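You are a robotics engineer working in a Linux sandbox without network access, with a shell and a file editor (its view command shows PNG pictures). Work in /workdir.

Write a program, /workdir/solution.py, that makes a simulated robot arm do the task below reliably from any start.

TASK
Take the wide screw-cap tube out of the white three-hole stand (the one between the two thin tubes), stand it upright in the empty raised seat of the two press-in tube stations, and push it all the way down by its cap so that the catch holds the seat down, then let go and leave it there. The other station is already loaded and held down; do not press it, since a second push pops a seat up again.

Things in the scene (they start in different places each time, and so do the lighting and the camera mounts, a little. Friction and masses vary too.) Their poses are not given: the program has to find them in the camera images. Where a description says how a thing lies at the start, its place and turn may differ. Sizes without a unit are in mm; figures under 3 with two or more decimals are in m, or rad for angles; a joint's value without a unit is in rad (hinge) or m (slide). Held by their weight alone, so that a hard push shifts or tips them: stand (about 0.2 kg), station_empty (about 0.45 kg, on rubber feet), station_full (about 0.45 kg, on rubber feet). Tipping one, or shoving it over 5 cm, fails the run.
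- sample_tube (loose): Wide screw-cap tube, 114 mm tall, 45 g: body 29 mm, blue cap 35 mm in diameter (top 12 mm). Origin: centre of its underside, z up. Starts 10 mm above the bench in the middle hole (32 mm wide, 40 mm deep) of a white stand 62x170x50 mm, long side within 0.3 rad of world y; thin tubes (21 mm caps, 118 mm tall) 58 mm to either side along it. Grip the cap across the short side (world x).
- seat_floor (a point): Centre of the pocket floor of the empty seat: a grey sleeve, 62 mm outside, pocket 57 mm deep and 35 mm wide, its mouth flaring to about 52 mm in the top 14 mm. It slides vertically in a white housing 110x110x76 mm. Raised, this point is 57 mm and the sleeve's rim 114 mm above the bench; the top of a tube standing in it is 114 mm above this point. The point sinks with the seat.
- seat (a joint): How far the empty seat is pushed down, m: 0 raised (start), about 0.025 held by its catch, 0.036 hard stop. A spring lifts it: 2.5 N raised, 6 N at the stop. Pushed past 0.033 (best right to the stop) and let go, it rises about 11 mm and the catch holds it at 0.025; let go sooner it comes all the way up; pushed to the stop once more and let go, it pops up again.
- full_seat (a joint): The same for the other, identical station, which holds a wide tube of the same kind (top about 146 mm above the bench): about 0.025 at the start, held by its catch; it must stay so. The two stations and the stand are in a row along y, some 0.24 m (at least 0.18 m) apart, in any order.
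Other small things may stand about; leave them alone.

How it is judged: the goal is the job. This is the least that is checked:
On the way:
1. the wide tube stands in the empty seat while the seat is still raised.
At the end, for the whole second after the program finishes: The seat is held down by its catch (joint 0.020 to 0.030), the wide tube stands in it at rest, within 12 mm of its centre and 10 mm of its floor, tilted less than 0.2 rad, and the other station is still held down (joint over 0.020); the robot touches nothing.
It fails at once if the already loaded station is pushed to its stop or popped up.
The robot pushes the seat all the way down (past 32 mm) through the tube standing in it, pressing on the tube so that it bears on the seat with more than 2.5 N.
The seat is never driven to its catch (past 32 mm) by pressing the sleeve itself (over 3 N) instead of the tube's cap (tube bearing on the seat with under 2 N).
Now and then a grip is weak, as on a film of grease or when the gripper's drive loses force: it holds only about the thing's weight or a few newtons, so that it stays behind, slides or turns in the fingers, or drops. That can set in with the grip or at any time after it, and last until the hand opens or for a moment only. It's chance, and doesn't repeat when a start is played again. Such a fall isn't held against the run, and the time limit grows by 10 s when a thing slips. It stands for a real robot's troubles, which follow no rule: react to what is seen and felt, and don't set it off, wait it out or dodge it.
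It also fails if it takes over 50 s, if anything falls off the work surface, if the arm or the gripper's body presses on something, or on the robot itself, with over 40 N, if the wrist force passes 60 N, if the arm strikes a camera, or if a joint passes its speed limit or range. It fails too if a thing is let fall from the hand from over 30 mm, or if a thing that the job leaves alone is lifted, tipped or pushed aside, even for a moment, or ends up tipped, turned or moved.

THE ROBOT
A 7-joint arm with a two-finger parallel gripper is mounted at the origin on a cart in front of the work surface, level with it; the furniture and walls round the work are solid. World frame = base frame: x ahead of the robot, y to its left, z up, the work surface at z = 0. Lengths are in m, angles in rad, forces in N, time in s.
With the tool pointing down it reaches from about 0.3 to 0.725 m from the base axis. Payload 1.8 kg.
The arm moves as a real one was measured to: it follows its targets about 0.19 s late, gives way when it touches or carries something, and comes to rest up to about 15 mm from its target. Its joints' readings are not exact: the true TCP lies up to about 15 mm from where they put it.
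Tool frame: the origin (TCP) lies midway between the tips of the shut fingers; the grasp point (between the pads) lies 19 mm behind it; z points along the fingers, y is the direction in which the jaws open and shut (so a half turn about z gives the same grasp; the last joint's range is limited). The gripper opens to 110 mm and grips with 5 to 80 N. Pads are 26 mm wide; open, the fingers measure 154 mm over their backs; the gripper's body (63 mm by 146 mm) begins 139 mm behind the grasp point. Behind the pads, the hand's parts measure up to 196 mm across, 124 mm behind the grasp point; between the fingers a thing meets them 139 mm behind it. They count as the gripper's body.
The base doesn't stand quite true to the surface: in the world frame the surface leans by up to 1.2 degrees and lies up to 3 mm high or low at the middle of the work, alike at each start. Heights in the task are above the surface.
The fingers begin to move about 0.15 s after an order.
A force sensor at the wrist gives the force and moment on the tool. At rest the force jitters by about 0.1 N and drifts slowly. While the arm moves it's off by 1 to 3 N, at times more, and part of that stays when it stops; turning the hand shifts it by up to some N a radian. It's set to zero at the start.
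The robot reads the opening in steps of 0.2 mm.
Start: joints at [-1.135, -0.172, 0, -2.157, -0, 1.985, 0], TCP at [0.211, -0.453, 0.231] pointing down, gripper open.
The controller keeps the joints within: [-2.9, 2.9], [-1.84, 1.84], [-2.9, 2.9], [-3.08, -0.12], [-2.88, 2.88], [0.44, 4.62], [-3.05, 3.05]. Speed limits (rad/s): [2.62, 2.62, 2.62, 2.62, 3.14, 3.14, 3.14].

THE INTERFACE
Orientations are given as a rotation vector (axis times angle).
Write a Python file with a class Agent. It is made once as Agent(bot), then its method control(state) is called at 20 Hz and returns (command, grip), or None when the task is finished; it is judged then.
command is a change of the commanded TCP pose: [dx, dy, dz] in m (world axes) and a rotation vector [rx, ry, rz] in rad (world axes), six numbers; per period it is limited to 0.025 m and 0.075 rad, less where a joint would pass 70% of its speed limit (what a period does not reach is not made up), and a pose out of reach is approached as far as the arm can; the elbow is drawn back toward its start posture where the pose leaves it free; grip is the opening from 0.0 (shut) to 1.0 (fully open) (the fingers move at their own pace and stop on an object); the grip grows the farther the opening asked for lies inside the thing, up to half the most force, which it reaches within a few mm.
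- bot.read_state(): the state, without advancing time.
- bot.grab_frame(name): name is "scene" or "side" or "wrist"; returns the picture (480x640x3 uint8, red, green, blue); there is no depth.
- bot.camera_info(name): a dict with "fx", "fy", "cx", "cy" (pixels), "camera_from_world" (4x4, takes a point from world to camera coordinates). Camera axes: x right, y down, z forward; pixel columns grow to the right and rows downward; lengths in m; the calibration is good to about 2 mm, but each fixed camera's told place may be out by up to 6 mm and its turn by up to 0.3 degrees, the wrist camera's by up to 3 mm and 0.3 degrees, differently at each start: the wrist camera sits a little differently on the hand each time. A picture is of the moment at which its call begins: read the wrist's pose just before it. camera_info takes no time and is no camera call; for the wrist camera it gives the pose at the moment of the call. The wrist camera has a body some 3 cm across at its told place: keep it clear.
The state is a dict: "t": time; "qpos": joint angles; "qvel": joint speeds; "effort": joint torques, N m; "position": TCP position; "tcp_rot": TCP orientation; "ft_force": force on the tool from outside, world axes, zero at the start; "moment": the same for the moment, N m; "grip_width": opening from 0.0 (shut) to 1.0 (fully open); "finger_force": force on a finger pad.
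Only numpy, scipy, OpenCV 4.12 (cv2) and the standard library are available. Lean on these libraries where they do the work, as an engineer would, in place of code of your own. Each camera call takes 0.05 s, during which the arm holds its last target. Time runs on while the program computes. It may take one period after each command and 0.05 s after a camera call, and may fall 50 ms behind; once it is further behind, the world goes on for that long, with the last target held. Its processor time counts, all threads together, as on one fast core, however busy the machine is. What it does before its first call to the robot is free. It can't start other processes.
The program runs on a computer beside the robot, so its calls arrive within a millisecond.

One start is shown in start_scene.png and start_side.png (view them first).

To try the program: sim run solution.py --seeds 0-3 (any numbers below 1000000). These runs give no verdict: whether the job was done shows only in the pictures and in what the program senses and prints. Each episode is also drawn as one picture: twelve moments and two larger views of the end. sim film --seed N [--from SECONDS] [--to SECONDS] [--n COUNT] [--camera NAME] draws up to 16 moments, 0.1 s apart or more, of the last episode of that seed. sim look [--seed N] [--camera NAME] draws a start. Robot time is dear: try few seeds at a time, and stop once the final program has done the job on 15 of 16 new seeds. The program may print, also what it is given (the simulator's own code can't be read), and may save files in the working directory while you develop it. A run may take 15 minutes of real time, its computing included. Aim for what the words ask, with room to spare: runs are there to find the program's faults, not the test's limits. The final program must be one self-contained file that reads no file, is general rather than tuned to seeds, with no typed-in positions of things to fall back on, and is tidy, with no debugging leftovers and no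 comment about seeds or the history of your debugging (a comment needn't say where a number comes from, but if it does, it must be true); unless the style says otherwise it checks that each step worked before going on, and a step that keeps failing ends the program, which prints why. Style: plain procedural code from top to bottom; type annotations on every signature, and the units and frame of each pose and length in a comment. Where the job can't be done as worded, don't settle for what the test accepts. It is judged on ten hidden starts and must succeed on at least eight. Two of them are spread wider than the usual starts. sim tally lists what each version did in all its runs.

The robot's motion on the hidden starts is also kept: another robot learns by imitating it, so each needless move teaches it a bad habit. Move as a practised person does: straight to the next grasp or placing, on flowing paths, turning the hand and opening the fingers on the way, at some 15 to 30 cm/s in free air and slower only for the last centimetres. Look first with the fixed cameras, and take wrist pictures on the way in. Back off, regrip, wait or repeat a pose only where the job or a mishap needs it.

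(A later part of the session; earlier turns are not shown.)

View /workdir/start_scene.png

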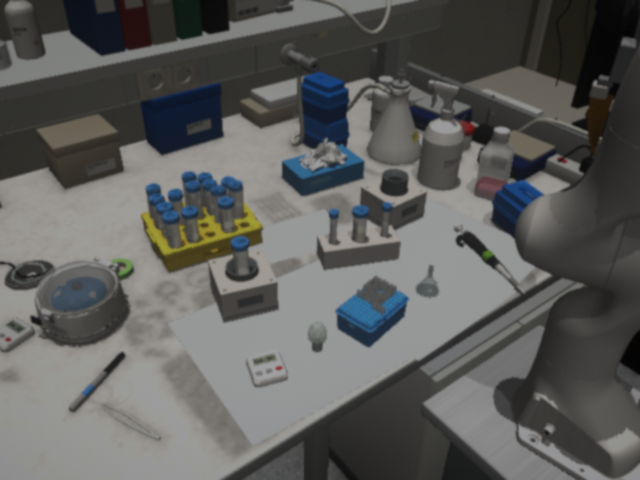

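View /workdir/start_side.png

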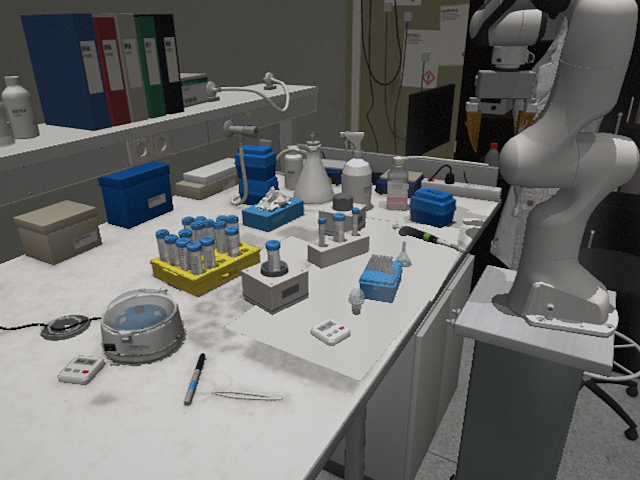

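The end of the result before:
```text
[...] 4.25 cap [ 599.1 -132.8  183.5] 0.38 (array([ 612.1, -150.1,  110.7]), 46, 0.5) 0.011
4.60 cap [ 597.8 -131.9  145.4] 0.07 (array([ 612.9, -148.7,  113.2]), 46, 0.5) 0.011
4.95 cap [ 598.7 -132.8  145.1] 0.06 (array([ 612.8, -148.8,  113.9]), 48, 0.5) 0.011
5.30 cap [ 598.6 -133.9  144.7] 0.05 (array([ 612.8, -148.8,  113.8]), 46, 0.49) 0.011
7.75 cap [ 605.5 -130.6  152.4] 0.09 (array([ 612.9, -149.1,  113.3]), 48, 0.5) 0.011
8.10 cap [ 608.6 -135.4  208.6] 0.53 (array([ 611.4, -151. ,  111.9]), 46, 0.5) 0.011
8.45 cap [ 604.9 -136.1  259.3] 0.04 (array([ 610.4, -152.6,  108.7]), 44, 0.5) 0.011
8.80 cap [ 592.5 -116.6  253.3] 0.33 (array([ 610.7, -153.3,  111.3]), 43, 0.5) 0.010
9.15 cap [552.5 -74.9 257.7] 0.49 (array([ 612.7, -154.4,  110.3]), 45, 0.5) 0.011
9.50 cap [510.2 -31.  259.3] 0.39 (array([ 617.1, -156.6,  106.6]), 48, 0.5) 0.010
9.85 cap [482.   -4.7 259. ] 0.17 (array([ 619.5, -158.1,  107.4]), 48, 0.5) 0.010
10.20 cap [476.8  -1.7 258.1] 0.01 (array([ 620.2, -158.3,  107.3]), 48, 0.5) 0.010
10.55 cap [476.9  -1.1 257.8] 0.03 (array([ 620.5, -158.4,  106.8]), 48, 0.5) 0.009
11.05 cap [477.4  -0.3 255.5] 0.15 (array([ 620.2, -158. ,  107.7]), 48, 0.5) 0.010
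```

```bash
cd /workdir; cat > solution.py <<'E'
"""Move the wide tube from its stand into the empty press-in station and latch the seat.

Lengths are in m, angles in rad, forces in N and times in s. Positions are in the world
frame unless a comment says otherwise. A pose is [x, y, z, yaw, swing, roll]: the TCP's
world position, then intrinsic turns about z, the jaw axis (x) and y, away from DOWN.
A tube or sleeve is located by the centre of its top.
"""
from collections.abc import Generator
from dataclasses import dataclass, field
from typing import Any

import cv2
import numpy as np
from scipy.optimize import least_squares
from scipy.spatial.transform import Rotation

cv2.setNumThreads(1)

Array = np.ndarray
Command = tuple[Array, float]
Steps = Generator[Command, None, Any]

# Sizes of the things, m.
TUBE_LENGTH = 0.114
TUBE_RADIUS = 0.0145
CAP_HEIGHT = 0.012
CAP_OUTLINE = 0.0167      # radius of the rounded cap as the wrist camera sees it
SLEEVE_OUTLINE = 0.0315   # the same for the sleeve
POCKET_DEPTH = 0.057
THIN_TUBE_SPACING = 0.058
LATCHED_TRAVEL = 0.025
CATCH_TRAVEL = 0.033

# Heights above the bench, m.
STAND_CAP_TOP = 0.124
THIN_CAP_TOP = 0.118
LOADED_CAP_TOP = 0.146
HOUSING_TOP = 0.076
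RIM_TOP = 0.114

# The hand and the arm.
DOWN = Rotation.from_euler("xz", [np.pi, -np.pi / 2])  # fingers down, jaws along world x
UP = np.array([0.0, 0.0, 1.0])
FULL_OPENING = 0.110      # m
TIP_CORNER = np.array([0.0115, 0.0558, 0.0])  # a fingertip's visible corner, open; m, tool frame
GRIP_DEPTH = 0.028        # m, from the cap's top down to the fingertips
PERIOD = 0.05             # s
ARM_LAG = 0.195           # s
CRUISE = 0.27             # m/s

# The search grid on the bench spans the arm's reach; m, world frame.
GRID_STEP = 0.004
GRID_X = np.arange(0.30, 0.745, GRID_STEP)
GRID_Y = np.arange(-0.48, 0.48, GRID_STEP)


class Failure(Exception):
    """A step could not be done; the message says why."""


@dataclass
class View:
    image: Array        # RGB
    projection: Array   # 3x4, world (m) to pixels
    eye: Array          # camera centre; m, world frame
    tcp: Array          # TCP when the picture was taken; m, world frame
    hand: Rotation      # tool to world at that time


@dataclass
class Layout:
    tube: Array         # top of the wide tube's cap; m, world frame
    yaw: float          # turn of the stand's long side from world y; rad
    seat: Array         # centre of the empty sleeve's rim; m, world frame
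    loaded: Array       # top of the cap in the loaded station; m, world frame


@dataclass
class Arm:
    bot: Any
    state: dict
    origin: Array       # pose from which the strokes count
    sent: Array         # pose last commanded
    strokes: list = field(default_factory=list)   # (start s, duration s, change of pose)
    history: list = field(default_factory=list)   # [time, *commanded pose]
    sag: Array = field(default_factory=lambda: np.zeros(6))  # pose reached minus commanded
    touching: bool = False
    opening: float = FULL_OPENING                 # m
    mount_error: Array = field(default_factory=lambda: np.zeros(3))  # wrist camera; m, tool frame


# ---------------------------------------------------------------- motion

def hand_rotation(pose: Array) -> Rotation:
    """Tool-to-world rotation of a pose."""
    return Rotation.from_euler("ZXY", pose[3:]) * DOWN


def read_pose(state: dict) -> Array:
    """The pose that the joints report."""
    turn = Rotation.from_rotvec(state["tcp_rot"]) * DOWN.inv()
    return np.r_[state["position"], turn.as_euler("ZXY")]


def progress(elapsed: float, duration: float) -> float:
    """Share of a stroke done: smooth ramps with a steady speed between them."""
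    ramp = min(0.45, duration / 2)
    edges = np.clip([elapsed, elapsed - duration + ramp], 0.0, None)
    inside = np.minimum(edges, ramp)
    area = inside / 2 - ramp / (2 * np.pi) * np.sin(np.pi * inside / ramp) + edges - inside
    return float(area[0] - area[1]) / (duration - ramp)


def planned(arm: Arm, time: float = 1e3) -> Array:
    """The pose planned for a time; by default, the one where all strokes end."""
    return arm.origin + sum(progress(time - start, span) * change
                            for start, span, change in arm.strokes)


def stroke(arm: Arm, change: Array, duration: float, delay: float = 0.0) -> None:
    """Add a smooth change of position or pose; overlapping strokes blend."""
    now = arm.state["t"]
    arm.origin = arm.origin + sum(c for start, span, c in arm.strokes if start + span <= now)
    arm.strokes = [s for s in arm.strokes if s[0] + s[1] > now]
    arm.strokes.append((now + delay, duration, np.pad(change, (0, 6 - len(change)))))


def aim(arm: Arm, goal: Array, duration: float, delay: float = 0.0) -> None:
    """Make the motion end at goal, the leading two, three or all numbers of a pose."""
    stroke(arm, goal - planned(arm)[:len(goal)], duration, delay)


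def halt(arm: Arm) -> None:
    """Give up the rest of the planned motion."""
    arm.origin, arm.strokes = planned(arm, arm.state["t"]), []


def time_left(arm: Arm) -> float:
    """Time until the last stroke has been commanded."""
    return max((start + span - arm.state["t"] for start, span, _ in arm.strokes), default=-1.0)


def travel_time(change: Array) -> float:
    """Duration of a stroke through free air for a change of pose."""
    return 0.45 + max(np.linalg.norm(change[:3]) / CRUISE, np.linalg.norm(change[3:]) / 0.9, 0.2)


def tick(arm: Arm) -> Steps:
    """Command one period of the plan, allowing for the arm's sag while it is free."""
    state = arm.bot.read_state()
    now = state["t"]
    arm.history = arm.history[-12:] + [np.r_[now, arm.sent]]
    past = np.array(arm.history)
    if not arm.touching:
        due = np.array([np.interp(now - ARM_LAG, past[:, 0], column) for column in past.T[1:]])
        arm.sag += min(0.4, (now - past[-2:, 0].min() + PERIOD) / 0.5) * (read_pose(state) - due - arm.sag)
    change = planned(arm, now + PERIOD) - arm.sag - arm.sent
    change /= max(1.0, np.linalg.norm(change[:3]) / 0.0245, np.linalg.norm(change[3:]) / 0.06)
    turn = hand_rotation(arm.sent + change) * hand_rotation(arm.sent).inv()
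    arm.sent = arm.sent + change
    arm.history.append(np.r_[now + PERIOD - 1e-4, arm.sent])
    yield np.r_[change[:3], turn.as_rotvec()], arm.opening / FULL_OPENING


def run_for(arm: Arm, duration: float) -> Steps:
    """Follow the plan for a time."""
    end = arm.state["t"] + duration
    while arm.state["t"] < end - 1e-6:
        yield from tick(arm)


def gap(arm: Arm) -> float:
    """Present opening of the fingers, m."""
    return arm.state["grip_width"] * FULL_OPENING


# ---------------------------------------------------------------- cameras

def look(arm: Arm, camera: str) -> View:
    """Take a picture and note where the camera and the hand were."""
    state, info = arm.bot.read_state(), arm.bot.camera_info(camera)
    hand = Rotation.from_rotvec(state["tcp_rot"])
    turn, shift = np.split(np.asarray(info["camera_from_world"])[:3], [3], axis=1)
    eye = -turn.T @ shift[:, 0]
    if camera == "wrist":
        eye = eye + hand.apply(arm.mount_error)
    lens = np.array([[info["fx"], 0, info["cx"]], [0, info["fy"], info["cy"]], [0, 0, 1]])
    return View(arm.bot.grab_frame(camera), lens @ np.c_[turn, -turn @ eye], eye,
                np.array(state["position"]), hand)


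def project(view: View, points: Array) -> Array:
    """Pixels of world points."""
    scaled = points @ view.projection[:, :3].T + view.projection[:, 3]
    return scaled[..., :2] / scaled[..., 2:]


def rays(view: View, pixels: Array) -> Array:
    """World directions, of unit depth, through rows of pixels."""
    return np.c_[pixels, np.ones(len(pixels))] @ np.linalg.inv(view.projection[:, :3]).T


def sample(values: Array, pixels: Array) -> Array:
    """Values of an image at a two-dimensional array of pixels."""
    return cv2.remap(values, pixels.astype(np.float32), None, cv2.INTER_LINEAR,
                     borderMode=cv2.BORDER_REPLICATE)


def ring(radius: float, height: float, angles: Array) -> Array:
    """Points on a level circle round the z axis, m."""
    return np.c_[radius * np.cos(angles), radius * np.sin(angles), np.full(len(angles), height)]


def calibrate_wrist(view: View) -> Array:
    """The wrist camera's offset from its told place (m, tool frame), from the open fingertips."""
    corners = []
    for side in (-1, 1):
        u, v = project(view, view.tcp + view.hand.apply(TIP_CORNER * [1, side, 1])).round().astype(int)
        patch = cv2.resize(view.image[v - 14:v + 26, u - 16:u + 16, 2], None, fx=4, fy=4,
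                           interpolation=cv2.INTER_CUBIC)
        _, dark = cv2.threshold(patch, 0, 1, cv2.THRESH_BINARY_INV + cv2.THRESH_OTSU)
        _, labels, stats, _ = cv2.connectedComponentsWithStats(dark)
        rows, columns = np.nonzero(labels == 1 + stats[1:, cv2.CC_STAT_AREA].argmax())
        tip = np.argsort(rows + side * columns)[:12]
        corners.append([u - 16.375 + columns[tip].mean() / 4, v - 14.375 + rows[tip].mean() / 4])
    sight = view.hand.inv().apply(rays(view, np.array(corners)))
    sight /= sight[:, 2:]
    depth = 2 * TIP_CORNER[1] / (sight[1, 1] - sight[0, 1])
    error = TIP_CORNER * [1, 0, 1] - depth * sight.mean(0) - view.hand.inv().apply(view.eye - view.tcp)
    return error if np.abs(error).max() < 0.006 else np.zeros(3)


# ---------------------------------------------------------------- fixed cameras

def colour_maps(image: Array) -> tuple[Array, Array, Array]:
    """Blueness (0 to 1), colourfulness (0 to 1) and log brightness, balanced on the bench."""
    smooth = cv2.GaussianBlur(image, (0, 0), 0.7).astype(np.float32) + 4
    smooth /= np.median(smooth[240:400:4, 100:340:4].reshape(-1, 3), axis=0)
    red, green, blue = cv2.split(smooth)
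    high, low = cv2.max(cv2.max(red, green), blue), cv2.min(cv2.min(red, green), blue)
    return (np.clip(((blue - red) / (blue + red) - 0.1) / 0.25, 0, 1),
            np.clip(((high - low) / (high + low) - 0.12) / 0.15, 0, 1), np.log(green))


def on_grid(view: View, values: Array, points: Array) -> Array:
    """Image values at a model's points (m from its foot), for the model in every grid cell."""
    layers = []
    for x, y, z in points:
        plane = np.array([[0, GRID_STEP, GRID_X[0] + x], [GRID_STEP, 0, GRID_Y[0] + y],
                          [0, 0, z], [0, 0, 1]])
        layers.append(cv2.warpPerspective(
            values, view.projection @ plane, (len(GRID_Y), len(GRID_X)),
            flags=cv2.WARP_INVERSE_MAP | cv2.INTER_LINEAR, borderMode=cv2.BORDER_REPLICATE))
    return np.array(layers)


def shifted(score: Array, offset: Array) -> Array:
    """A grid's values at a world offset (x, y in m) from each cell."""
    move = np.array([[1, 0, offset[1] / GRID_STEP], [0, 1, offset[0] / GRID_STEP]])
    return cv2.warpAffine(score, move, score.shape[::-1], flags=cv2.WARP_INVERSE_MAP | cv2.INTER_LINEAR)


def score_view(view: View, yaws: Array) -> Array:
    """Grids of likeness to the empty station, the loaded one, and the stand at each yaw."""
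    blue, colour, light = colour_maps(view.image)
    facing = np.arctan2(view.eye[1] - GRID_Y.mean(), view.eye[0] - GRID_X.mean())
    around = np.arange(6) * np.pi / 3
    beside = facing + np.array([-np.pi / 2, np.pi / 2])
    front = facing + np.linspace(-1.1, 1.1, 5)

    # A station is a dark grey sleeve in an evenly bright housing.
    housing = on_grid(view, light, ring(0.045, HOUSING_TOP, facing + np.linspace(-1.7, 1.7, 7)))
    bright = housing.mean(0) - housing.std(0)
    points = np.vstack([ring(0.029, HOUSING_TOP + 0.009, front), ring(0.029, RIM_TOP - 0.012, front),
                        ring(0.018, RIM_TOP, around), RIM_TOP * UP])
    sleeve = on_grid(view, light, points)
    empty = bright - sleeve.mean(0) - sleeve.std(0) - on_grid(view, colour, points[::2]).mean(0)
    loaded = (on_grid(view, blue, ring(0.011, LOADED_CAP_TOP - 0.004, around)).mean(0)
              - on_grid(view, colour, np.outer([0.105, 0.09], UP)).mean(0)
              + np.minimum(bright - on_grid(view, light, ring(0.030, 0.084, front)).mean(0), 0.8))

    # The stand is three blue caps in line, on colourless tubes in a colourless block.
    wide = (on_grid(view, blue, ring(0.011, STAND_CAP_TOP - 0.004, around)).mean(0)
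            - on_grid(view, colour, np.outer([0.085, 0.07, 0.05], UP)).mean(0)
            - 0.6 * on_grid(view, blue, ring(0.028, THIN_CAP_TOP, beside)).mean(0))
    thin = (on_grid(view, blue, [THIN_CAP_TOP * UP])[0]
            - 0.5 * on_grid(view, blue, ring(0.018, THIN_CAP_TOP, beside)).mean(0)
            - 0.5 * on_grid(view, blue, np.outer([0.09, 0.075], UP)).mean(0)
            - 0.5 * on_grid(view, colour, ring(0.015, 0.05, around)).mean(0))
    thin = cv2.GaussianBlur(cv2.dilate(thin, np.ones((3, 3))), (3, 3), 0.6)
    stands = [wide + 0.7 * (shifted(thin, along) + shifted(thin, -along))
              for along in ring(THIN_TUBE_SPACING, 0.0, yaws + np.pi / 2)]
    return np.array([empty, loaded, *stands])


def survey(scene: View, side: View) -> Layout:
    """Find the stand and both stations; the side view may disagree by a few cells."""
    yaws = np.linspace(-1.2, 1.2, 25)
    scores = np.array([a + cv2.dilate(b, np.ones((5, 5)))
                       for a, b in zip(score_view(scene, yaws), score_view(side, yaws))])
    found = []
    for name, layers, least, height in (("loaded station", scores[1:2], 2.0, LOADED_CAP_TOP),
                                        ("stand", scores[2:], 2.5, STAND_CAP_TOP),
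                                        ("empty station", scores[:1], 0.2, RIM_TOP)):
        layer, i, j = np.unravel_index(layers.argmax(), layers.shape)
        if layers[layer, i, j] < least:
            raise Failure(f"the fixed cameras do not show the {name}")
        found.append((np.array([GRID_X[i], GRID_Y[j], height]), yaws[layer]))
        scores[:, np.hypot(GRID_X[:, None] - GRID_X[i], GRID_Y - GRID_Y[j]) < 0.12] = -np.inf
    return Layout(tube=found[1][0], yaw=found[1][1], seat=found[2][0], loaded=found[0][0])


# ---------------------------------------------------------------- wrist camera

def outline(view: View, top: Array, radius: float, height: float) -> tuple[Array, Array]:
    """Pixels and outward normals of an upright cylinder's outline."""
    outward = ring(1.0, 0.0, np.arange(48) * np.pi / 24)
    points = top + radius * outward - np.outer(outward @ (top - view.eye) < 0, height * UP)
    pixels = project(view, points)
    normals = project(view, points + 0.001 * outward) - pixels
    return pixels, normals / np.linalg.norm(normals, axis=1, keepdims=True)


def outline_errors(top: Array, eye: Array, slopes: Array, radius: float, height: float,
                   expected_z: float) -> Array:
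    """How far sight lines (dxy/dz) miss grazing a cylinder, in units of the usual noise."""
    at_top, drop = eye[:2] + slopes * (top[2] - eye[2]) - top[:2], -slopes * height
    share = np.clip(-(at_top * drop).sum(1) / (drop * drop).sum(1), 0, 1)
    miss = np.linalg.norm(at_top + share[:, None] * drop, axis=1) - radius
    return np.r_[miss / 0.0004, (top[2] - expected_z) / 0.02]


def fit_cylinder(view: View, likeness: Array, darkness: Array, hidden: Array, guess: Array,
                 radius: float, height: float) -> Array | None:
    """Top of the upright cylinder near guess: found by likeness, measured on darkness."""
    pixels, normals = outline(view, guess, radius, height)
    steps = np.arange(-42.0, 43.0, 2.0)
    shifts = np.stack(np.meshgrid(steps, steps), -1).reshape(-1, 1, 2)
    contrast = sample(likeness, pixels + shifts - 3 * normals) - sample(likeness, pixels + shifts + 3 * normals)
    best = (np.clip(contrast, -0.5, 0.5) * (1 - sample(hidden, pixels + shifts))).sum(1).argmax()
    ray = rays(view, project(view, guess) + shifts[best])[0]
    top = view.eye + ray * (guess[2] - view.eye[2]) / ray[2]
    for reach, values in ((6.0, likeness), (3.5, darkness)):
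        pixels, normals = outline(view, top, radius, height)
        offsets = np.arange(-reach, reach + 0.01, 0.25)
        lines = pixels[:, None] + offsets[:, None] * normals[:, None]
        profile, like = sample(values, lines), sample(likeness, lines)
        edge = (profile[:, :-8] - profile[:, 8:]).argmax(1)
        clear = ((sample(hidden, lines).max(1) < 0.5) & (like[:, 0] - like[:, -1] > 0.12)
                 & (edge > 0) & (edge < len(offsets) - 9))
        if clear.sum() < 14:
            return None
        sight = rays(view, (pixels + offsets[edge + 4, None] * normals)[clear])
        fit = least_squares(outline_errors, top, loss="cauchy", x_scale=0.001, max_nfev=12,
                            args=(view.eye, sight[:, :2] / sight[:, 2:], radius, height, guess[2]))
        top = fit.x
    return top if (np.abs(fit.fun) < 2).sum() >= 18 and abs(top[2] - guess[2]) < 0.04 else None


def blueness(view: View) -> Array:
    """Per pixel: about 0.6 on a cap, 0 on grey and -0.6 on the orange fingers."""
    red, _, blue = cv2.split(view.image.astype(np.float32))
    return (blue - red) / (blue + red + 10)


def find_cap(view: View, guess: Array) -> Array | None:
    """Top of the upright wide cap near guess."""
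    blue = blueness(view)
    fingers = (blue < -0.22).astype(np.float32)
    return fit_cylinder(view, np.maximum(blue, 0), -view.image[..., 0].astype(np.float32), fingers,
                        guess, CAP_OUTLINE, CAP_HEIGHT)


def find_sleeve(view: View, guess: Array, cap: Array) -> Array | None:
    """Centre of the raised sleeve's rim near guess, seen past the tube whose top is at cap."""
    blue = blueness(view)
    hidden = ((blue < -0.22) | (blue > 0.25)).astype(np.float32)
    ends = [cap + ring(TUBE_RADIUS + 0.002, z, np.arange(12) * np.pi / 6) for z in (0.0, -TUBE_LENGTH)]
    cv2.fillConvexPoly(hidden, cv2.convexHull(project(view, np.vstack(ends)).astype(np.int32)), 1.0)
    green = view.image[..., 1].astype(np.float32)
    return fit_cylinder(view, -np.log(green + 10), -green, hidden, guess, SLEEVE_OUTLINE,
                        RIM_TOP - HOUSING_TOP)


# ---------------------------------------------------------------- the steps of the job

def off_line(arm: Arm, goal: Array) -> float:
    """Level distance of the TCP from a world point, m."""
    return float(np.linalg.norm(arm.state["position"][:2] - goal[:2]))


def grasp(arm: Arm, cap: Array, yaw: float) -> Steps:
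    """Go to the upright tube whose top is near cap and grip the cap; returns its measured top."""
    arm.opening = 0.066
    change = np.r_[cap[:2], planned(arm)[2], yaw, 0.0, 0.0] - planned(arm)
    duration = travel_time(change)
    stroke(arm, change, duration)
    stroke(arm, (cap[2] + 0.035 - planned(arm)[2]) * UP, 0.9, delay=duration - 0.6)
    arrival = arm.state["t"] + duration
    yield from run_for(arm, duration - 0.45)

    sightings, lowering = 0, False
    while not (lowering and arm.state["position"][2] < cap[2] - 0.005):
        if arm.state["t"] > arrival + 4.0:
            raise Failure("could not line the hand up with the cap")
        seen = find_cap(look(arm, "wrist"), cap)
        if seen is not None and np.linalg.norm(seen[:2] - cap[:2]) < 0.035:
            cap, sightings = seen, sightings + 1
            aim(arm, cap - GRIP_DEPTH * UP if lowering else cap[:2], 0.4)
        if not lowering and sightings >= 2 and arm.state["t"] > arrival and off_line(arm, cap) < 0.012:
            aim(arm, cap - GRIP_DEPTH * UP, 0.8)
            lowering = True
        yield from tick(arm)
        yield from tick(arm)

    arm.opening = 0.050
    deadline = arm.state["t"] + 1.0
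    while (arm.state["t"] < deadline and
           (off_line(arm, cap) > 0.002 or arm.state["position"][2] > cap[2] - GRIP_DEPTH + 0.004)):
        yield from tick(arm)
    arm.opening, arm.touching = 0.020, True
    yield from run_for(arm, 0.4)
    arm.touching = False
    return cap


def carry(arm: Arm, cap: Array, layout: Layout) -> Steps:
    """Lift the gripped tube, whose top is at cap, and lower it into the seat."""
    held = Rotation.from_rotvec(arm.state["tcp_rot"]).inv().apply(cap - arm.state["position"])  # tool frame
    rise = LOADED_CAP_TOP + 0.02 + TUBE_LENGTH - STAND_CAP_TOP
    stroke(arm, 0.045 * UP, 0.8)
    stroke(arm, (rise - 0.045) * UP, 0.85, delay=0.4)
    seat = layout.seat
    change = np.r_[seat[:2] - layout.tube[:2], 0.0, -planned(arm)[3], 0.0, 0.0]
    duration = travel_time(change)
    stroke(arm, change, duration, delay=0.85)
    arrival = arm.state["t"] + 0.85 + duration
    sightings, lowering = 0, False
    while True:
        view = look(arm, "wrist")
        cap = view.tcp + view.hand.apply(held)
        seen = find_cap(view, cap)
        if seen is not None:
            held += 0.5 * view.hand.inv().apply(seen - cap)
        offset = hand_rotation(planned(arm)).apply(held)
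        if arm.state["t"] > arrival - 0.45:
            seen = find_sleeve(view, seat, cap)
            if seen is not None:
                seat, sightings = seen, sightings + 1
                aim(arm, (seat - offset)[:2], 0.4)
        if sightings >= 2 and arm.state["t"] > arrival and off_line(arm, seat - offset) < 0.005 and not lowering:
            aim(arm, seat - offset + (TUBE_LENGTH - POCKET_DEPTH) * UP, 1.5)
            lowering = True
        if lowering and cap[2] - TUBE_LENGTH < seat[2] + 0.005:
            break
        if arm.state["t"] > arrival + 4.0:
            raise Failure("could not line the tube up with the seat")
        for _ in range(2 if arm.state["t"] > arrival - 0.6 else 4):
            yield from tick(arm)
    arm.touching = True
    yield from run_for(arm, time_left(arm) + ARM_LAG)
    return seat


def press(arm: Arm, seat: Array) -> Steps:
    cap = seat + (TUBE_LENGTH - POCKET_DEPTH) * UP
    arm.opening = 0.050
    yield from run_for(arm, 0.2)
    arm.touching = False
    aim(arm, cap + 0.012 * UP, 0.55)
    yield from run_for(arm, 0.45)
    seen = find_cap(look(arm, "wrist"), cap)
    if seen is not None:
        cap = seen
    aim(arm, cap[:2], 0.3)
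    yield from run_for(arm, 0.1)
    arm.opening = 0.004
    yield from run_for(arm, 0.2)
    rest = arm.state["ft_force"][2]
    aim(arm, cap - 0.060 * UP, 2.0)
    while arm.state["ft_force"][2] - rest < 13 and time_left(arm) > -0.2:
        arm.touching = arm.state["position"][2] < cap[2] + 0.003
        yield from tick(arm)
    halt(arm)
    yield from run_for(arm, 0.3)
    aim(arm, cap + 0.04 * UP, 0.9)
    yield from run_for(arm, 0.6)
    arm.opening, arm.touching = 0.05, False
    yield from run_for(arm, 0.5)
    seen = find_cap(look(arm, "wrist"), cap - LATCHED_TRAVEL * UP)
    print(cap, seen)


def do_job(arm: Arm) -> Steps:
    """The whole task, from the first look to the latched seat."""
    arm.mount_error = calibrate_wrist(look(arm, "wrist"))
    layout = survey(look(arm, "scene"), look(arm, "side"))
    arm.state = arm.bot.read_state()
    cap = yield from grasp(arm, layout.tube, layout.yaw)
    seat = yield from carry(arm, cap, layout)
    yield from press(arm, seat)


class Agent:
    def __init__(self, bot: Any) -> None:
        state = bot.read_state()
        self.arm = Arm(bot, state, origin=read_pose(state), sent=read_pose(state))
        self.job = do_job(self.arm)

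    def control(self, state: dict) -> Command | None:
        self.arm.state = state
        try:
            return next(self.job, None)
        except Failure as failure:
            print(f"Stopped: {failure}")
            return None
E
cat > hook.py <<'E'

# ---- development logging
import pickle as _pk, time as _tm
_LOG=[];_EV=[];_PICS=[];_A=[]
def _wrap(name):
    f=globals()[name]
    def g(*a,**k):
        r=f(*a,**k); t=_A[0].bot.read_state()['t']
        if name=='look': _PICS.append((t,a[1],dict(vars(r))))
        else: _EV.append((t,name,(dict(vars(r)) if hasattr(r,'__dict__') else r),len(_PICS)-1))
        return r
    globals()[name]=g
def _wrapg(name):
    f=globals()[name]
    def g(*a,**k):
        _EV.append((_A[0].state['t'],'>'+name,None,len(_PICS)-1))
        r=yield from f(*a,**k)
        return r
    globals()[name]=g
import inspect as _in
for _n,_f in list(globals().items()):
    if _n=='look' or _n.startswith(('find_','survey','calibrate')): _wrap(_n)
    elif _in.isgeneratorfunction(_f) and _n not in('tick','run_for'): _wrapg(_n)
_Ag=Agent
class Agent(_Ag):
    def control(s,st):
        if not _A:_A.append(s.arm)
        try: r=super().control(st)
        except Exception:
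            import traceback;print(traceback.format_exc());r=None
        _LOG.append((st,planned(s.arm,st['t']-ARM_LAG),s.arm.sent.copy(),read_pose(st),s.arm.opening))
        if r is not None and '_sabotage' in globals(): r=_sabotage(s.arm,r)
        if r is None or st['t']>49:
            k=int(1e3*(abs(st['t'])))
            name='runs/%d.pkl'%(_tm.time_ns()//1000%10**10); print(name,'t=%.1f'%st['t'],[(round(e[0],1),e[1][1:]) for e in _EV if e[1][0]=='>'])
            _pk.dump((_LOG,_EV,_PICS),open(name,'wb')); return None
        return r
E
cat > show.py <<'E'
import pickle,sys,numpy as np,cv2
np.set_printoptions(suppress=True,linewidth=200,precision=1,floatmode='fixed')
L,E,Pc=pickle.load(open(sys.argv[1],'rb'));t0,t1=float(sys.argv[2]),float(sys.argv[3]);step=int(sys.argv[4]) if len(sys.argv)>4 else 2
rows=[(st['t'],'%s err%s F%s w%.1f/%.0f ff%.1f'%(m[:3]*1e3,(m-p)*1e3,st['ft_force'],st['grip_width']*110,o*1e3,st['finger_force'])) for st,p,s,m,o in L[::step]]
for t,n,r,k in E:
    x=''
    if isinstance(r,np.ndarray):
        x=r*1e3
        if n=='find_cap': v=Pc[k][2]; x='%s hand %s'%(x,v['hand'].inv().apply(r-v['tcp'])*1e3)
    elif n[0]!='>': x=r
    rows.append((t,'        %s %s #%d'%(n,x,k)))
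for t,s in sorted(rows,key=lambda r:r[0]):
    if t0<=t<=t1: print('%.2f'%t,s)
E
cat > dev.sh <<'E'
cat solution.py hook.py $2 > dev.py; sim run dev.py --seeds $1
E
mkdir -p runs; sh dev.sh 0; python3 show.py $(ls -t runs/*|head -1) 0 50
```

```text
seed 0: ran (14.46 s, 0.11 s of it while the program computed)
  peaks (forces smoothed over 0.04 s; joint_speed as a share of its limit): {'wrist_N': 14.52, 'joint_speed': 0.31}
  printed:
    [ 0.44410667 -0.17258304  0.15263745] None
    runs/9754463559.pkl t=13.1 [(0.0, 'do_job'), (0.2, 'grasp'), (4.5, 'carry'), (9.3, 'press')]
seed 0 drawn, picture: /workdir/pics/film_20_0.png
1 run
0.00 [ 210.8 -452.6  230.2] err[0.0 0.0 0.0 0.0 0.0 0.0] F[0.0 0.0 0.0] w110.0/66 ff0.0
0.00         >do_job  #-1
0.05         calibrate_wrist [ 1.1 -1.1  0.8] #0
0.20         survey {'tube': array([0.6, 0.0, 0.1]), 'yaw': np.float64(-0.30000000000000004), 'seat': array([ 0.4, -0.2,  0.1]), 'loaded': array([0.6, 0.3, 0.1])} #2
0.20         >grasp  #2
0.30 [ 210.8 -452.7  230.2] err[-0.0 -0.1  0.0  0.0 -0.1 -0.0] F[-0.1 -0.0 -0.0] w110.0/66 ff0.0
0.40 [ 210.7 -452.6  230.2] err[-0.0 -0.0 -0.0 -0.0 -0.0  0.0] F[-0.0 -0.1  0.2] w101.0/66 ff0.0
0.50 [ 211.4 -452.0  229.8] err[-0.1 -0.4 -0.4  1.3  0.7  0.3] F[-0.8 -0.5  0.3] w72.3/66 ff0.0
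0.60 [ 215.1 -448.3  228.3] err[-0.6 -2.6 -1.9  0.7  4.0  1.8] F[-2.0 -1.3 -0.2] w66.7/66 ff0.0
0.70 [ 224.6 -438.4  226.3] err[-0.5 -5.9 -3.9  1.8  8.4  5.2] F[-2.5 -1.5 -0.2] w66.1/66 ff0.0
0.80 [ 240.4 -421.0  225.3] err[ 1.5 -8.1 -4.9  6.2 11.1  7.1] F[-1.4 -0.7 -1.6] w65.9/66 ff0.0
0.90 [ 259.6 -398.4  225.9] err[ 5.0 -7.5 -4.3 11.7 10.1  7.9] F[-0.9 -1.6 -1.0] w65.9/66 ff0.0
1.00 [ 278.3 -373.7  227.6] err[ 8.2 -4.8 -2.6 15.0  5.9  7.8] F[ 0.7  0.4 -1.3] w65.9/66 ff0.0
1.10 [ 294.9 -348.9  229.4] err[ 9.2 -2.0 -0.8 15.8  0.3  7.2] F[ 0.6  0.2 -0.5] w65.9/66 ff0.0
1.20 [ 309.4 -325.0  230.8] err[ 8.1 -0.1  0.6 14.5 -4.9  5.8] F[ 1.7  1.7 -0.6] w65.9/66 ff0.0
1.30 [ 322.9 -302.0  231.4] err[ 5.9  0.8  1.2 12.1 -8.6  4.1] F[-2.0 -0.1 -0.4] w65.9/66 ff0.0
1.40 [ 336.2 -279.7  231.4] err[  3.7   1.1   1.2   9.4 -10.7   2.3] F[-0.1  2.4 -0.8] w65.9/66 ff0.0
1.50 [ 350.1 -257.6  230.9] err[  1.9   1.2   0.7   7.1 -11.7   0.8] F[ 0.6  1.7 -0.2] w65.9/66 ff0.0
1.60 [ 364.4 -235.5  230.4] err[  0.6   1.2   0.2   5.2 -11.8  -0.4] F[0.2 1.5 0.5] w65.9/66 ff0.0
1.70 [ 378.2 -212.9  229.2] err[ -1.2   1.9  -1.0   3.7 -10.6  -0.1] F[ 0.1  0.0 -0.2] w65.9/66 ff0.0
1.80 [ 390.5 -189.9  227.7] err[ -4.5   2.8  -2.5   2.2 -10.3   1.6] F[-0.9  0.7 -1.0] w65.9/66 ff0.0
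1.90 [ 402.8 -167.6  227.9] err[ -7.8   3.1  -2.3   0.7 -13.5   1.3] F[ 0.8 -0.6 -0.3] w65.9/66 ff0.0
2.00 [ 416.4 -146.0  229.4] err[ -9.8   2.7  -0.8  -0.3 -18.0  -1.3] F[ 0.1 -0.1  0.0] w65.9/66 ff0.0
2.10 [ 431.1 -124.6  231.0] err[-10.8   2.0   0.7  -1.0 -20.5  -4.3] F[-0.4  0.1  1.2] w65.9/66 ff0.0
2.20 [ 446.8 -102.5  231.9] err[-10.7   2.1   1.7  -2.3 -17.4  -7.0] F[-1.7 -0.6  0.3] w65.9/66 ff0.0
2.30 [463.1 -79.1 232.2] err[-10.1   3.5   2.0  -3.9  -8.0  -8.5] F[0.2 1.6 1.2] w65.9/66 ff0.0
2.40 [479.4 -55.6 232.1] err[-9.3  4.9  1.9 -5.2  2.5 -8.0] F[ 0.3 -0.3 -1.4] w65.9/66 ff0.0
2.50         find_cap None #3
2.55 [503.1 -23.8 231.1] err[-9.0  3.7  1.1 -4.2  6.5 -4.5] F[0.8 0.7 0.3] w65.9/66 ff0.0
2.65         find_cap [574.6  26.6 110.7] hand [-52.7 -54.0 120.1] #4
2.70 [523.5   2.8 226.1] err[-11.8  -2.4   1.8   1.1   3.4   1.0] F[ 0.5  1.3 -0.8] w65.9/66 ff0.0
2.80         find_cap [574.1  21.9 122.1] hand [-21.0 -40.2 100.5] #5
2.85 [543.4  24.7 211.7] err[-9.9 -5.3  4.5  5.2  0.9  2.4] F[ 1.7 -0.2  1.5] w65.9/66 ff0.0
2.95         find_cap [574.8  21.7 123.2] hand [  0.4 -27.6  81.3] #6
3.00 [559.5  32.3 188.7] err[-8.2 -0.6  4.7  5.5  2.5  6.7] F[ 0.0 -1.0  0.3] w65.9/66 ff0.0
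3.10         find_cap [575.3  22.2 123.1] hand [  5.6 -14.6  57.3] #7
3.15 [569.4  26.7 166.1] err[-4.9  2.5  0.1 -2.5  9.5 16.9] F[ 1.3 -0.4 -1.4] w65.9/66 ff0.0
3.25         find_cap [575.3  22.8 123.2] hand [ 0.5 -5.0 37.2] #8
3.30 [573.6  20.5 154.1] err[-0.9 -1.3 -4.9 -9.0 12.7 23.4] F[ 0.7 -1.2 -1.5] w65.9/66 ff0.0
3.40         find_cap [575.0  23.1 122.9] hand [-3.0 -0.3 30.2] #9
3.45 [576.0  20.4 153.5] err[ 0.9 -1.5 -5.3 -7.4 11.7 20.0] F[-0.2 -0.6  0.5] w65.9/66 ff0.0
3.55         find_cap [575.0  23.1 122.7] hand [-0.6  1.6 31.3] #10
3.60 [578.8  23.6 152.9] err[ 3.5  1.1  0.1 -3.6  9.3 10.9] F[ 0.0  0.1 -0.5] w65.9/66 ff0.0
3.70         find_cap [575.1  22.9 123.6] hand [ 2.9  3.2 27.7] #11
3.75 [580.3  24.8 142.8] err[ 5.1  1.8  8.7 -2.1  5.4  1.2] F[0.4 0.1 0.2] w65.9/66 ff0.0
3.85         find_cap [575.3  23.6 123.2] hand [ 2.4  3.9 13.1] #12
3.90 [578.7  24.2 120.8] err[ 3.7  1.0  9.9 -1.8  2.8  1.2] F[ 0.7 -0.8 -1.7] w65.9/66 ff0.0
4.00 [576.9  23.9 106.1] err[ 1.9  0.8  5.8 -1.4  2.7  6.0] F[-0.8  0.6 -1.1] w65.9/50 ff0.0
4.10 [575.9  23.7  96.2] err[ 0.8  0.7  0.2 -1.5  3.5 10.1] F[ 0.6 -0.8 -1.2] w65.9/20 ff0.0
4.20 [575.9  23.5  92.4] err[ 0.7  0.2 -3.0 -1.9  3.1 10.6] F[ 0.7 -0.4 -0.6] w52.7/20 ff0.0
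4.30 [576.7  23.3  91.8] err[ 1.4 -0.2 -3.4 -1.1  1.2  8.1] F[ 0.7 -0.3 -0.3] w41.3/20 ff0.0
4.40 [577.1  23.5  91.7] err[ 1.8 -0.2 -3.6  0.2 -1.1  6.1] F[-0.4  0.0  0.8] w30.5/20 ff40.0
4.50 [577.1  23.3  91.7] err[ 1.8 -0.3 -3.6  1.2 -4.0  5.1] F[-0.1  0.0  1.1] w30.5/20 ff40.0
4.50         >carry  #12
4.55         find_cap [577.6  25.2 123.0] hand [ -1.8   0.3 -31.3] #13
4.65 [577.2  22.9  91.7] err[ 1.9 -0.8 -3.5  2.3 -8.0  3.6] F[-0.1  0.1  0.9] w30.5/20 ff40.0
4.75 [577.4  22.4  91.9] err[ 2.1 -1.2 -3.5  2.4 -9.9  2.3] F[-0.5 -0.0 -0.3] w30.5/20 ff40.0
4.80         find_cap [577.8  24.4 123.2] hand [ -1.7   0.3 -31.3] #14
4.90 [578.0  21.7  93.3] err[  2.6  -2.0  -6.3   0.6 -11.5  -0.6] F[ 0.0 -0.2 -1.5] w30.5/20 ff40.0
5.00 [580.0  22.0  98.1] err[ 4.6 -1.6 -9.5 -4.5 -7.6 -7.7] F[ 0.5 -0.7 -1.9] w30.5/20 ff40.0
5.05         find_cap [580.2  24.1 129.2] hand [ -1.8   0.1 -31.1] #15
5.15 [582.6  21.5 113.8] err[  7.3  -2.1 -10.2 -12.5  -4.5 -18.2] F[-2.0 -0.9 -2.9] w30.5/20 ff40.0
5.25 [582.4  21.2 129.4] err[  7.1  -2.4  -7.9 -13.8  -4.9 -18.5] F[ 0.4 -2.5 -1.1] w30.5/20 ff40.0
5.30         find_cap [582.4  23.4 160.5] hand [ -1.9   0.1 -31.1] #16
5.40 [582.8  20.4 162.2] err[  7.5  -3.2  -3.7 -13.5  -5.5 -21.1] F[-0.4  0.7 -2.8] w30.5/20 ff40.0
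5.50 [581.1  20.2 187.3] err[  5.8  -3.4  -3.2 -12.3  -7.1 -18.2] F[-1.0 -1.3 -0.9] w30.5/20 ff40.0
5.55         find_cap [581.1  22.5 218.0] hand [ -1.9   0.1 -30.7] #17
5.65 [579.1  18.9 227.5] err[  4.4  -3.7   0.3  -8.8  -6.6 -20.4] F[0.1 0.5 1.9] w30.5/20 ff40.0
5.75 [574.4  13.8 245.9] err[  3.7  -2.7   2.6  -2.2  -5.9 -20.2] F[1.2 0.5 2.1] w30.5/20 ff40.0
5.80         find_cap [574.3  16.1 276.5] hand [ -2.0   0.1 -30.6] #18
5.90 [562.8  -6.9 258.3] err[  7.0  -0.3   7.2  -4.3  -6.5 -13.7] F[ 0.7 -1.5  2.0] w30.5/20 ff40.0
6.00 [552.3 -27.1 258.3] err[10.7  1.5  7.1 -3.5 -7.2 -6.7] F[2.9 2.3 1.2] w30.5/20 ff40.0
6.05         find_cap [552.4 -24.9 289.2] hand [ -1.9   0.2 -30.9] #19
6.15 [529.0 -65.3 253.7] err[  9.3  -2.8   2.5 -10.5  -7.0   9.8] F[-0.2  0.0  0.4] w30.5/20 ff40.0
6.25 [511.9 -89.5 251.9] err[ 6.9 -4.2  0.6 -8.8 -6.0 18.0] F[-0.8 -0.7 -0.3] w30.5/20 ff40.0
6.30         find_cap [512.4 -87.1 282.0] hand [ -2.2   0.4 -30.2] #20
6.30         find_sleeve [ 444.0 -172.9  113.6] #20
6.40 [ 484.9 -124.4  251.7] err[  1.9  -5.1   0.4 -13.1   0.1  23.0] F[-0.3 -0.6 -1.8] w30.5/20 ff40.0
6.45         find_cap [ 485.4 -122.5  282.5] hand [ -2.0   0.4 -30.8] #21
6.45         find_sleeve [ 443.0 -172.3  115.1] #21
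6.55 [ 461.4 -150.8  253.2] err[ -1.1  -0.3   2.0 -16.5   9.1  20.2] F[-2.2 -2.4 -1.1] w30.5/20 ff40.0
6.60         find_cap [ 461.9 -149.0  283.8] hand [ -2.1   0.3 -30.6] #22
6.60         find_sleeve [ 441.9 -172.4  116.7] #22
6.70 [ 444.0 -166.7  254.1] err[ -0.2   8.2   2.9 -18.7  16.6  16.1] F[ 1.1 -1.5  0.2] w30.5/20 ff40.0
6.75         find_cap [ 444.2 -165.1  285.1] hand [ -2.1   0.3 -30.9] #23
6.75         find_sleeve [ 441.2 -171.7  114.9] #23
6.85 [ 436.4 -168.8  254.1] err[-6.9  5.5  2.8 -6.3 19.0 14.8] F[ 0.4  0.4 -0.3] w30.5/20 ff40.0
6.90         find_cap [ 436.5 -167.1  284.6] hand [ -2.3   0.3 -30.5] #24
6.90         find_sleeve [ 440.8 -172.0  116.6] #24
7.00 [ 435.5 -168.3  253.0] err[-6.6  6.1  1.7 -1.3 17.9 11.4] F[-0.3  0.3 -0.5] w30.5/20 ff40.0
7.05         find_cap [ 435.6 -166.6  283.7] hand [ -2.2   0.3 -30.7] #25
7.05         find_sleeve [ 440.8 -172.1  118.0] #25
7.15 [ 436.5 -168.7  251.6] err[-5.0  5.2  0.4  0.2 16.4  7.7] F[ 0.0  0.5 -0.1] w30.5/20 ff40.0
7.20         find_cap [ 436.5 -166.9  282.1] hand [ -2.3   0.3 -30.4] #26
7.20         find_sleeve [ 440.9 -171.8  116.3] #26
7.30 [ 437.6 -169.1  251.2] err[-3.5  5.1 -0.1  0.5 15.1  4.3] F[ 0.2  0.1 -0.9] w30.5/20 ff40.0
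7.35         find_cap [ 437.5 -167.3  281.8] hand [ -2.3   0.3 -30.6] #27
7.35         find_sleeve [ 440.9 -172.0  117.4] #27
7.45 [ 438.7 -169.4  251.4] err[-2.4  4.9  0.1  0.8 13.8  1.4] F[ 0.2  0.1 -0.8] w30.5/20 ff40.0
7.50         find_cap [ 438.5 -167.6  281.9] hand [ -2.2   0.2 -30.6] #28
7.50         find_sleeve [ 441.0 -171.9  117.1] #28
7.60 [ 439.5 -169.6  251.5] err[-1.7  4.5  0.3  1.2 12.8 -0.8] F[ 0.5  0.2 -0.9] w30.5/20 ff40.0
7.65         find_cap [ 439.3 -167.8  282.4] hand [ -2.2   0.2 -30.8] #29
7.65         find_sleeve [ 440.9 -171.7  115.4] #29
7.75 [ 440.1 -169.6  251.7] err[-1.1  4.6  0.5  1.6 12.1 -2.4] F[ 0.4  0.4 -0.9] w30.5/20 ff40.0
7.80         find_cap [ 439.8 -167.8  282.4] hand [ -2.2   0.2 -30.7] #30
7.80         find_sleeve [ 441.1 -171.8  115.7] #30
7.90 [ 440.5 -170.0  251.3] err[-0.7  4.1  0.5  2.4 10.3 -3.5] F[ 0.5  0.6 -0.1] w30.5/20 ff40.0
7.95         find_cap [ 440.2 -168.2  281.9] hand [ -2.2   0.2 -30.6] #31
7.95         find_sleeve [ 441.1 -171.7  115.3] #31
8.05 [ 440.7 -170.6  247.2] err[-0.5  3.3  1.9  3.2  7.3 -5.7] F[ 0.2  0.6 -0.4] w30.5/20 ff40.0
8.10         find_cap [ 440.3 -168.6  277.6] hand [ -2.3   0.2 -30.4] #32
8.10         find_sleeve [ 441.4 -171.4  114.4] #32
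8.20 [ 440.2 -170.9  236.6] err[-1.1  3.1  4.2  4.2  4.5 -7.5] F[-0.9  0.5  0.3] w30.5/20 ff40.0
8.25         find_cap [ 439.7 -168.9  267.2] hand [ -2.2   0.2 -30.5] #33
8.25         find_sleeve [ 441.3 -171.0  114.4] #33
8.35 [ 439.7 -171.1  220.9] err[-1.6  2.8  4.1  4.8  3.1 -6.1] F[-0.9 -1.3  0.2] w30.5/20 ff40.0
8.40         find_cap [ 439.2 -169.0  251.4] hand [ -2.2   0.2 -30.4] #34
8.40         find_sleeve [ 441.6 -170.8  116.8] #34
8.50 [ 439.8 -171.3  203.7] err[-1.8  2.2  2.5  5.5  2.6 -3.5] F[ 0.0  0.3 -0.6] w30.5/20 ff40.0
8.55         find_cap [ 439.4 -169.1  234.0] hand [ -2.3   0.2 -30.4] #35
8.55         find_sleeve [ 442.0 -169.9  114.7] #35
8.65 [ 440.3 -171.4  187.0] err[-1.2  1.7  1.5  6.1  2.3 -1.8] F[ 0.0 -1.4 -0.8] w30.5/20 ff40.0
8.70         find_cap [ 440.0 -169.4  217.8] hand [ -2.1   0.2 -30.8] #36
8.70         find_sleeve [ 442.0 -169.8  117.3] #36
8.80 [ 441.2 -171.2  173.3] err[-0.6  1.8  3.4  7.5  1.6 -1.7] F[0.2 0.9 2.1] w30.5/20 ff40.0
8.90 [ 441.5 -170.9  165.6] err[-0.6  1.6  6.1  8.3  0.9 -2.5] F[-0.8  0.0  3.9] w30.5/20 ff40.0
9.00 [ 441.5 -170.7  158.8] err[-0.7  1.5  8.3  8.8  0.3 -3.3] F[-1.3  0.0  6.0] w30.5/20 ff40.0
9.10 [ 441.5 -170.5  154.3] err[-0.7  1.5  9.7  9.3 -0.0 -3.7] F[-1.4  0.4  4.0] w30.5/20 ff40.0
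9.20 [ 441.4 -170.3  151.4] err[-0.9  1.6  9.3  9.5 -0.1 -3.5] F[-0.7  0.2  4.3] w30.5/20 ff40.0
9.30 [ 441.4 -170.3  150.5] err[-0.8  1.7  8.8  9.5 -0.1 -3.6] F[-0.9  0.6  4.8] w30.5/50 ff40.0
9.30         >press  #36
9.40 [ 441.4 -170.3  150.5] err[-0.8  1.7  8.8  9.7 -0.2 -3.7] F[-0.9  0.7  4.9] w30.5/50 ff40.0
9.50 [ 441.8 -170.4  150.4] err[-0.4  1.6  8.7  9.6 -0.6 -4.7] F[0.3 0.0 0.8] w39.4/50 ff0.0
9.60 [ 442.0 -170.6  148.2] err[-0.2  1.3  6.5  9.3 -0.9 -5.2] F[ 0.8 -0.6  1.0] w48.7/50 ff0.0
9.70 [ 441.4 -170.7  145.5] err[-0.8  1.3  3.8  8.9 -0.1 -2.9] F[ 0.2 -0.3 -0.6] w49.8/50 ff0.0
9.80 [ 441.3 -170.8  145.0] err[-0.9  1.1  1.4  8.6  0.3 -1.8] F[-0.2 -0.2 -0.5] w50.0/50 ff0.0
9.90 [ 444.3 -171.7  148.5] err[ 2.2 -0.3 -4.7  9.2 -2.5 -8.3] F[-0.8  0.3 -1.5] w50.0/50 ff0.0
10.00         find_cap [ 444.1 -172.6  152.6] hand [ 0.5  2.1 -0.2] #37
10.05 [ 448.7 -172.5  163.6] err[  6.7  -2.2 -12.5  10.9  -5.5 -15.7] F[ 0.2  1.5 -0.4] w50.0/4 ff0.0
10.15 [ 450.0 -172.7  174.5] err[  8.0  -2.8 -10.4  11.5  -7.1 -20.0] F[ 0.6  1.3 -0.3] w50.0/4 ff0.0
10.25 [ 449.6 -172.9  181.9] err[  5.5  -0.3  -4.4  10.7  -7.4 -21.2] F[-0.9  0.4  0.6] w41.0/4 ff0.0
10.35 [ 448.8 -173.4  185.2] err[  4.7  -0.9  -1.1   9.0  -6.8 -20.0] F[ 0.1 -0.6  0.2] w11.1/4 ff0.0
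10.45 [ 447.6 -173.7  185.6] err[  3.5  -1.1  -0.7   7.7  -5.6 -16.8] F[ 0.2  0.4 -0.2] w4.9/4 ff0.0
10.55 [ 446.4 -173.5  185.3] err[  2.3  -1.0  -0.7   6.4  -4.4 -13.7] F[ 0.2  0.1 -0.0] w4.1/4 ff0.0
10.65 [ 445.9 -173.4  185.1] err[  1.8  -0.8   0.7   5.2  -3.8 -12.2] F[ 0.3 -0.1  0.3] w4.0/4 ff0.0
10.75 [ 445.5 -173.2  184.0] err[  1.3  -0.6   3.2   4.1  -3.0 -10.0] F[ 0.1 -0.6  1.0] w4.0/4 ff0.0
10.85 [ 443.6 -172.4  180.5] err[-0.5  0.2  5.1  3.0 -0.4 -3.0] F[-0.2 -0.7 -0.1] w4.0/4 ff0.0
10.95 [ 440.6 -171.2  174.9] err[-3.5  1.4  5.5  2.1  3.6  8.0] F[ 1.0 -0.6 -0.3] w4.0/4 ff0.0
11.05 [ 438.6 -170.5  168.4] err[-5.5  2.1  5.0  1.3  6.4 15.7] F[1.3 0.2 0.1] w4.0/4 ff0.0
11.15 [ 438.5 -170.6  161.3] err[-5.6  2.0  4.0  0.6  6.8 17.5] F[-0.7  0.0 -0.5] w4.0/4 ff0.0
11.25 [ 439.2 -170.9  154.1] err[-4.9  1.6  2.8  0.2  6.3 16.7] F[0.0 0.3 0.2] w4.0/4 ff0.0
11.35 [ 440.3 -171.5  147.6] err[-3.8  1.1  2.4 -0.3  5.1 14.2] F[-1.1 -0.3  3.4] w4.0/4 ff2.0
11.45 [ 441.7 -172.4  144.0] err[-2.4  0.2  4.9 -0.7  3.3 10.0] F[-0.3 -0.5  3.2] w4.0/4 ff2.1
11.55 [ 442.8 -173.0  141.0] err[-1.3 -0.4  7.9 -1.1  1.8  6.1] F[-0.5  0.0  4.7] w4.0/4 ff2.3
11.65 [ 443.7 -173.3  138.0] err[-0.4 -0.8 22.7 -1.2  0.2  2.4] F[-1.9  0.2 16.5] w4.0/4 ff9.0
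11.75 [ 444.9 -173.7  138.2] err[ 0.8 -1.1 22.9 -1.5 -1.1 -1.1] F[-2.6  0.7 14.1] w4.0/4 ff7.0
11.85 [ 445.1 -173.6  138.3] err[ 1.0 -1.0 23.0 -1.6 -1.4 -1.8] F[-2.7  1.0 14.0] w4.0/4 ff7.0
11.95 [ 445.3 -173.5  138.3] err[ 1.2 -0.9 23.0 -1.5 -1.6 -2.0] F[-2.2  1.0 13.7] w4.0/4 ff6.9
12.05 [ 445.2 -173.5  138.3] err[ 1.1 -0.9 23.0 -1.6 -1.5 -1.9] F[-2.5  1.0 13.8] w4.0/4 ff6.9
12.15 [ 445.3 -173.5  138.3] err[ 1.2 -0.9 23.0 -1.5 -1.6 -1.9] F[-2.4  1.0 13.8] w4.0/4 ff6.9
12.25 [ 445.3 -173.5  138.4] err[ 1.2 -0.9 22.3 -1.6 -1.6 -2.2] F[-2.4  1.3 12.5] w4.0/4 ff6.3
12.35 [ 445.6 -173.5  139.0] err[ 1.5 -0.9 18.3 -1.4 -2.1 -3.3] F[-1.4  1.1  6.6] w4.0/4 ff3.4
12.45 [ 446.2 -173.5  140.4] err[ 2.1 -1.0  9.3 -1.0 -2.9 -5.4] F[-1.9  0.8  3.9] w4.0/4 ff2.2
12.55 [ 446.4 -173.4  146.8] err[ 2.3 -0.9  0.5 -0.6 -2.6 -4.5] F[-1.2  1.6  3.1] w4.0/50 ff1.8
12.65 [ 446.9 -173.6  159.3] err[ 2.8 -1.0 -4.0 -0.5 -2.3 -4.2] F[-0.4  0.6  2.2] w4.0/50 ff1.1
12.75 [ 448.0 -173.9  173.7] err[ 3.9 -1.3 -4.5 -0.5 -3.4 -7.6] F[-1.2 -0.4  2.6] w13.1/50 ff0.6
12.85 [ 448.5 -174.2  184.7] err[  4.4  -1.6  -3.2  -0.5  -4.7 -11.4] F[-0.4 -0.1  1.2] w43.0/50 ff0.0
12.95 [ 447.9 -173.9  190.2] err[  3.8  -1.4  -1.9  -0.7  -4.8 -12.0] F[ 0.2 -0.7  1.1] w49.2/50 ff0.0
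13.05 [ 446.9 -173.6  191.2] err[ 2.8 -1.0 -1.5 -0.7 -4.0 -9.9] F[ 0.5 -0.4  0.4] w50.0/50 ff0.0
13.10         find_cap None #38
```

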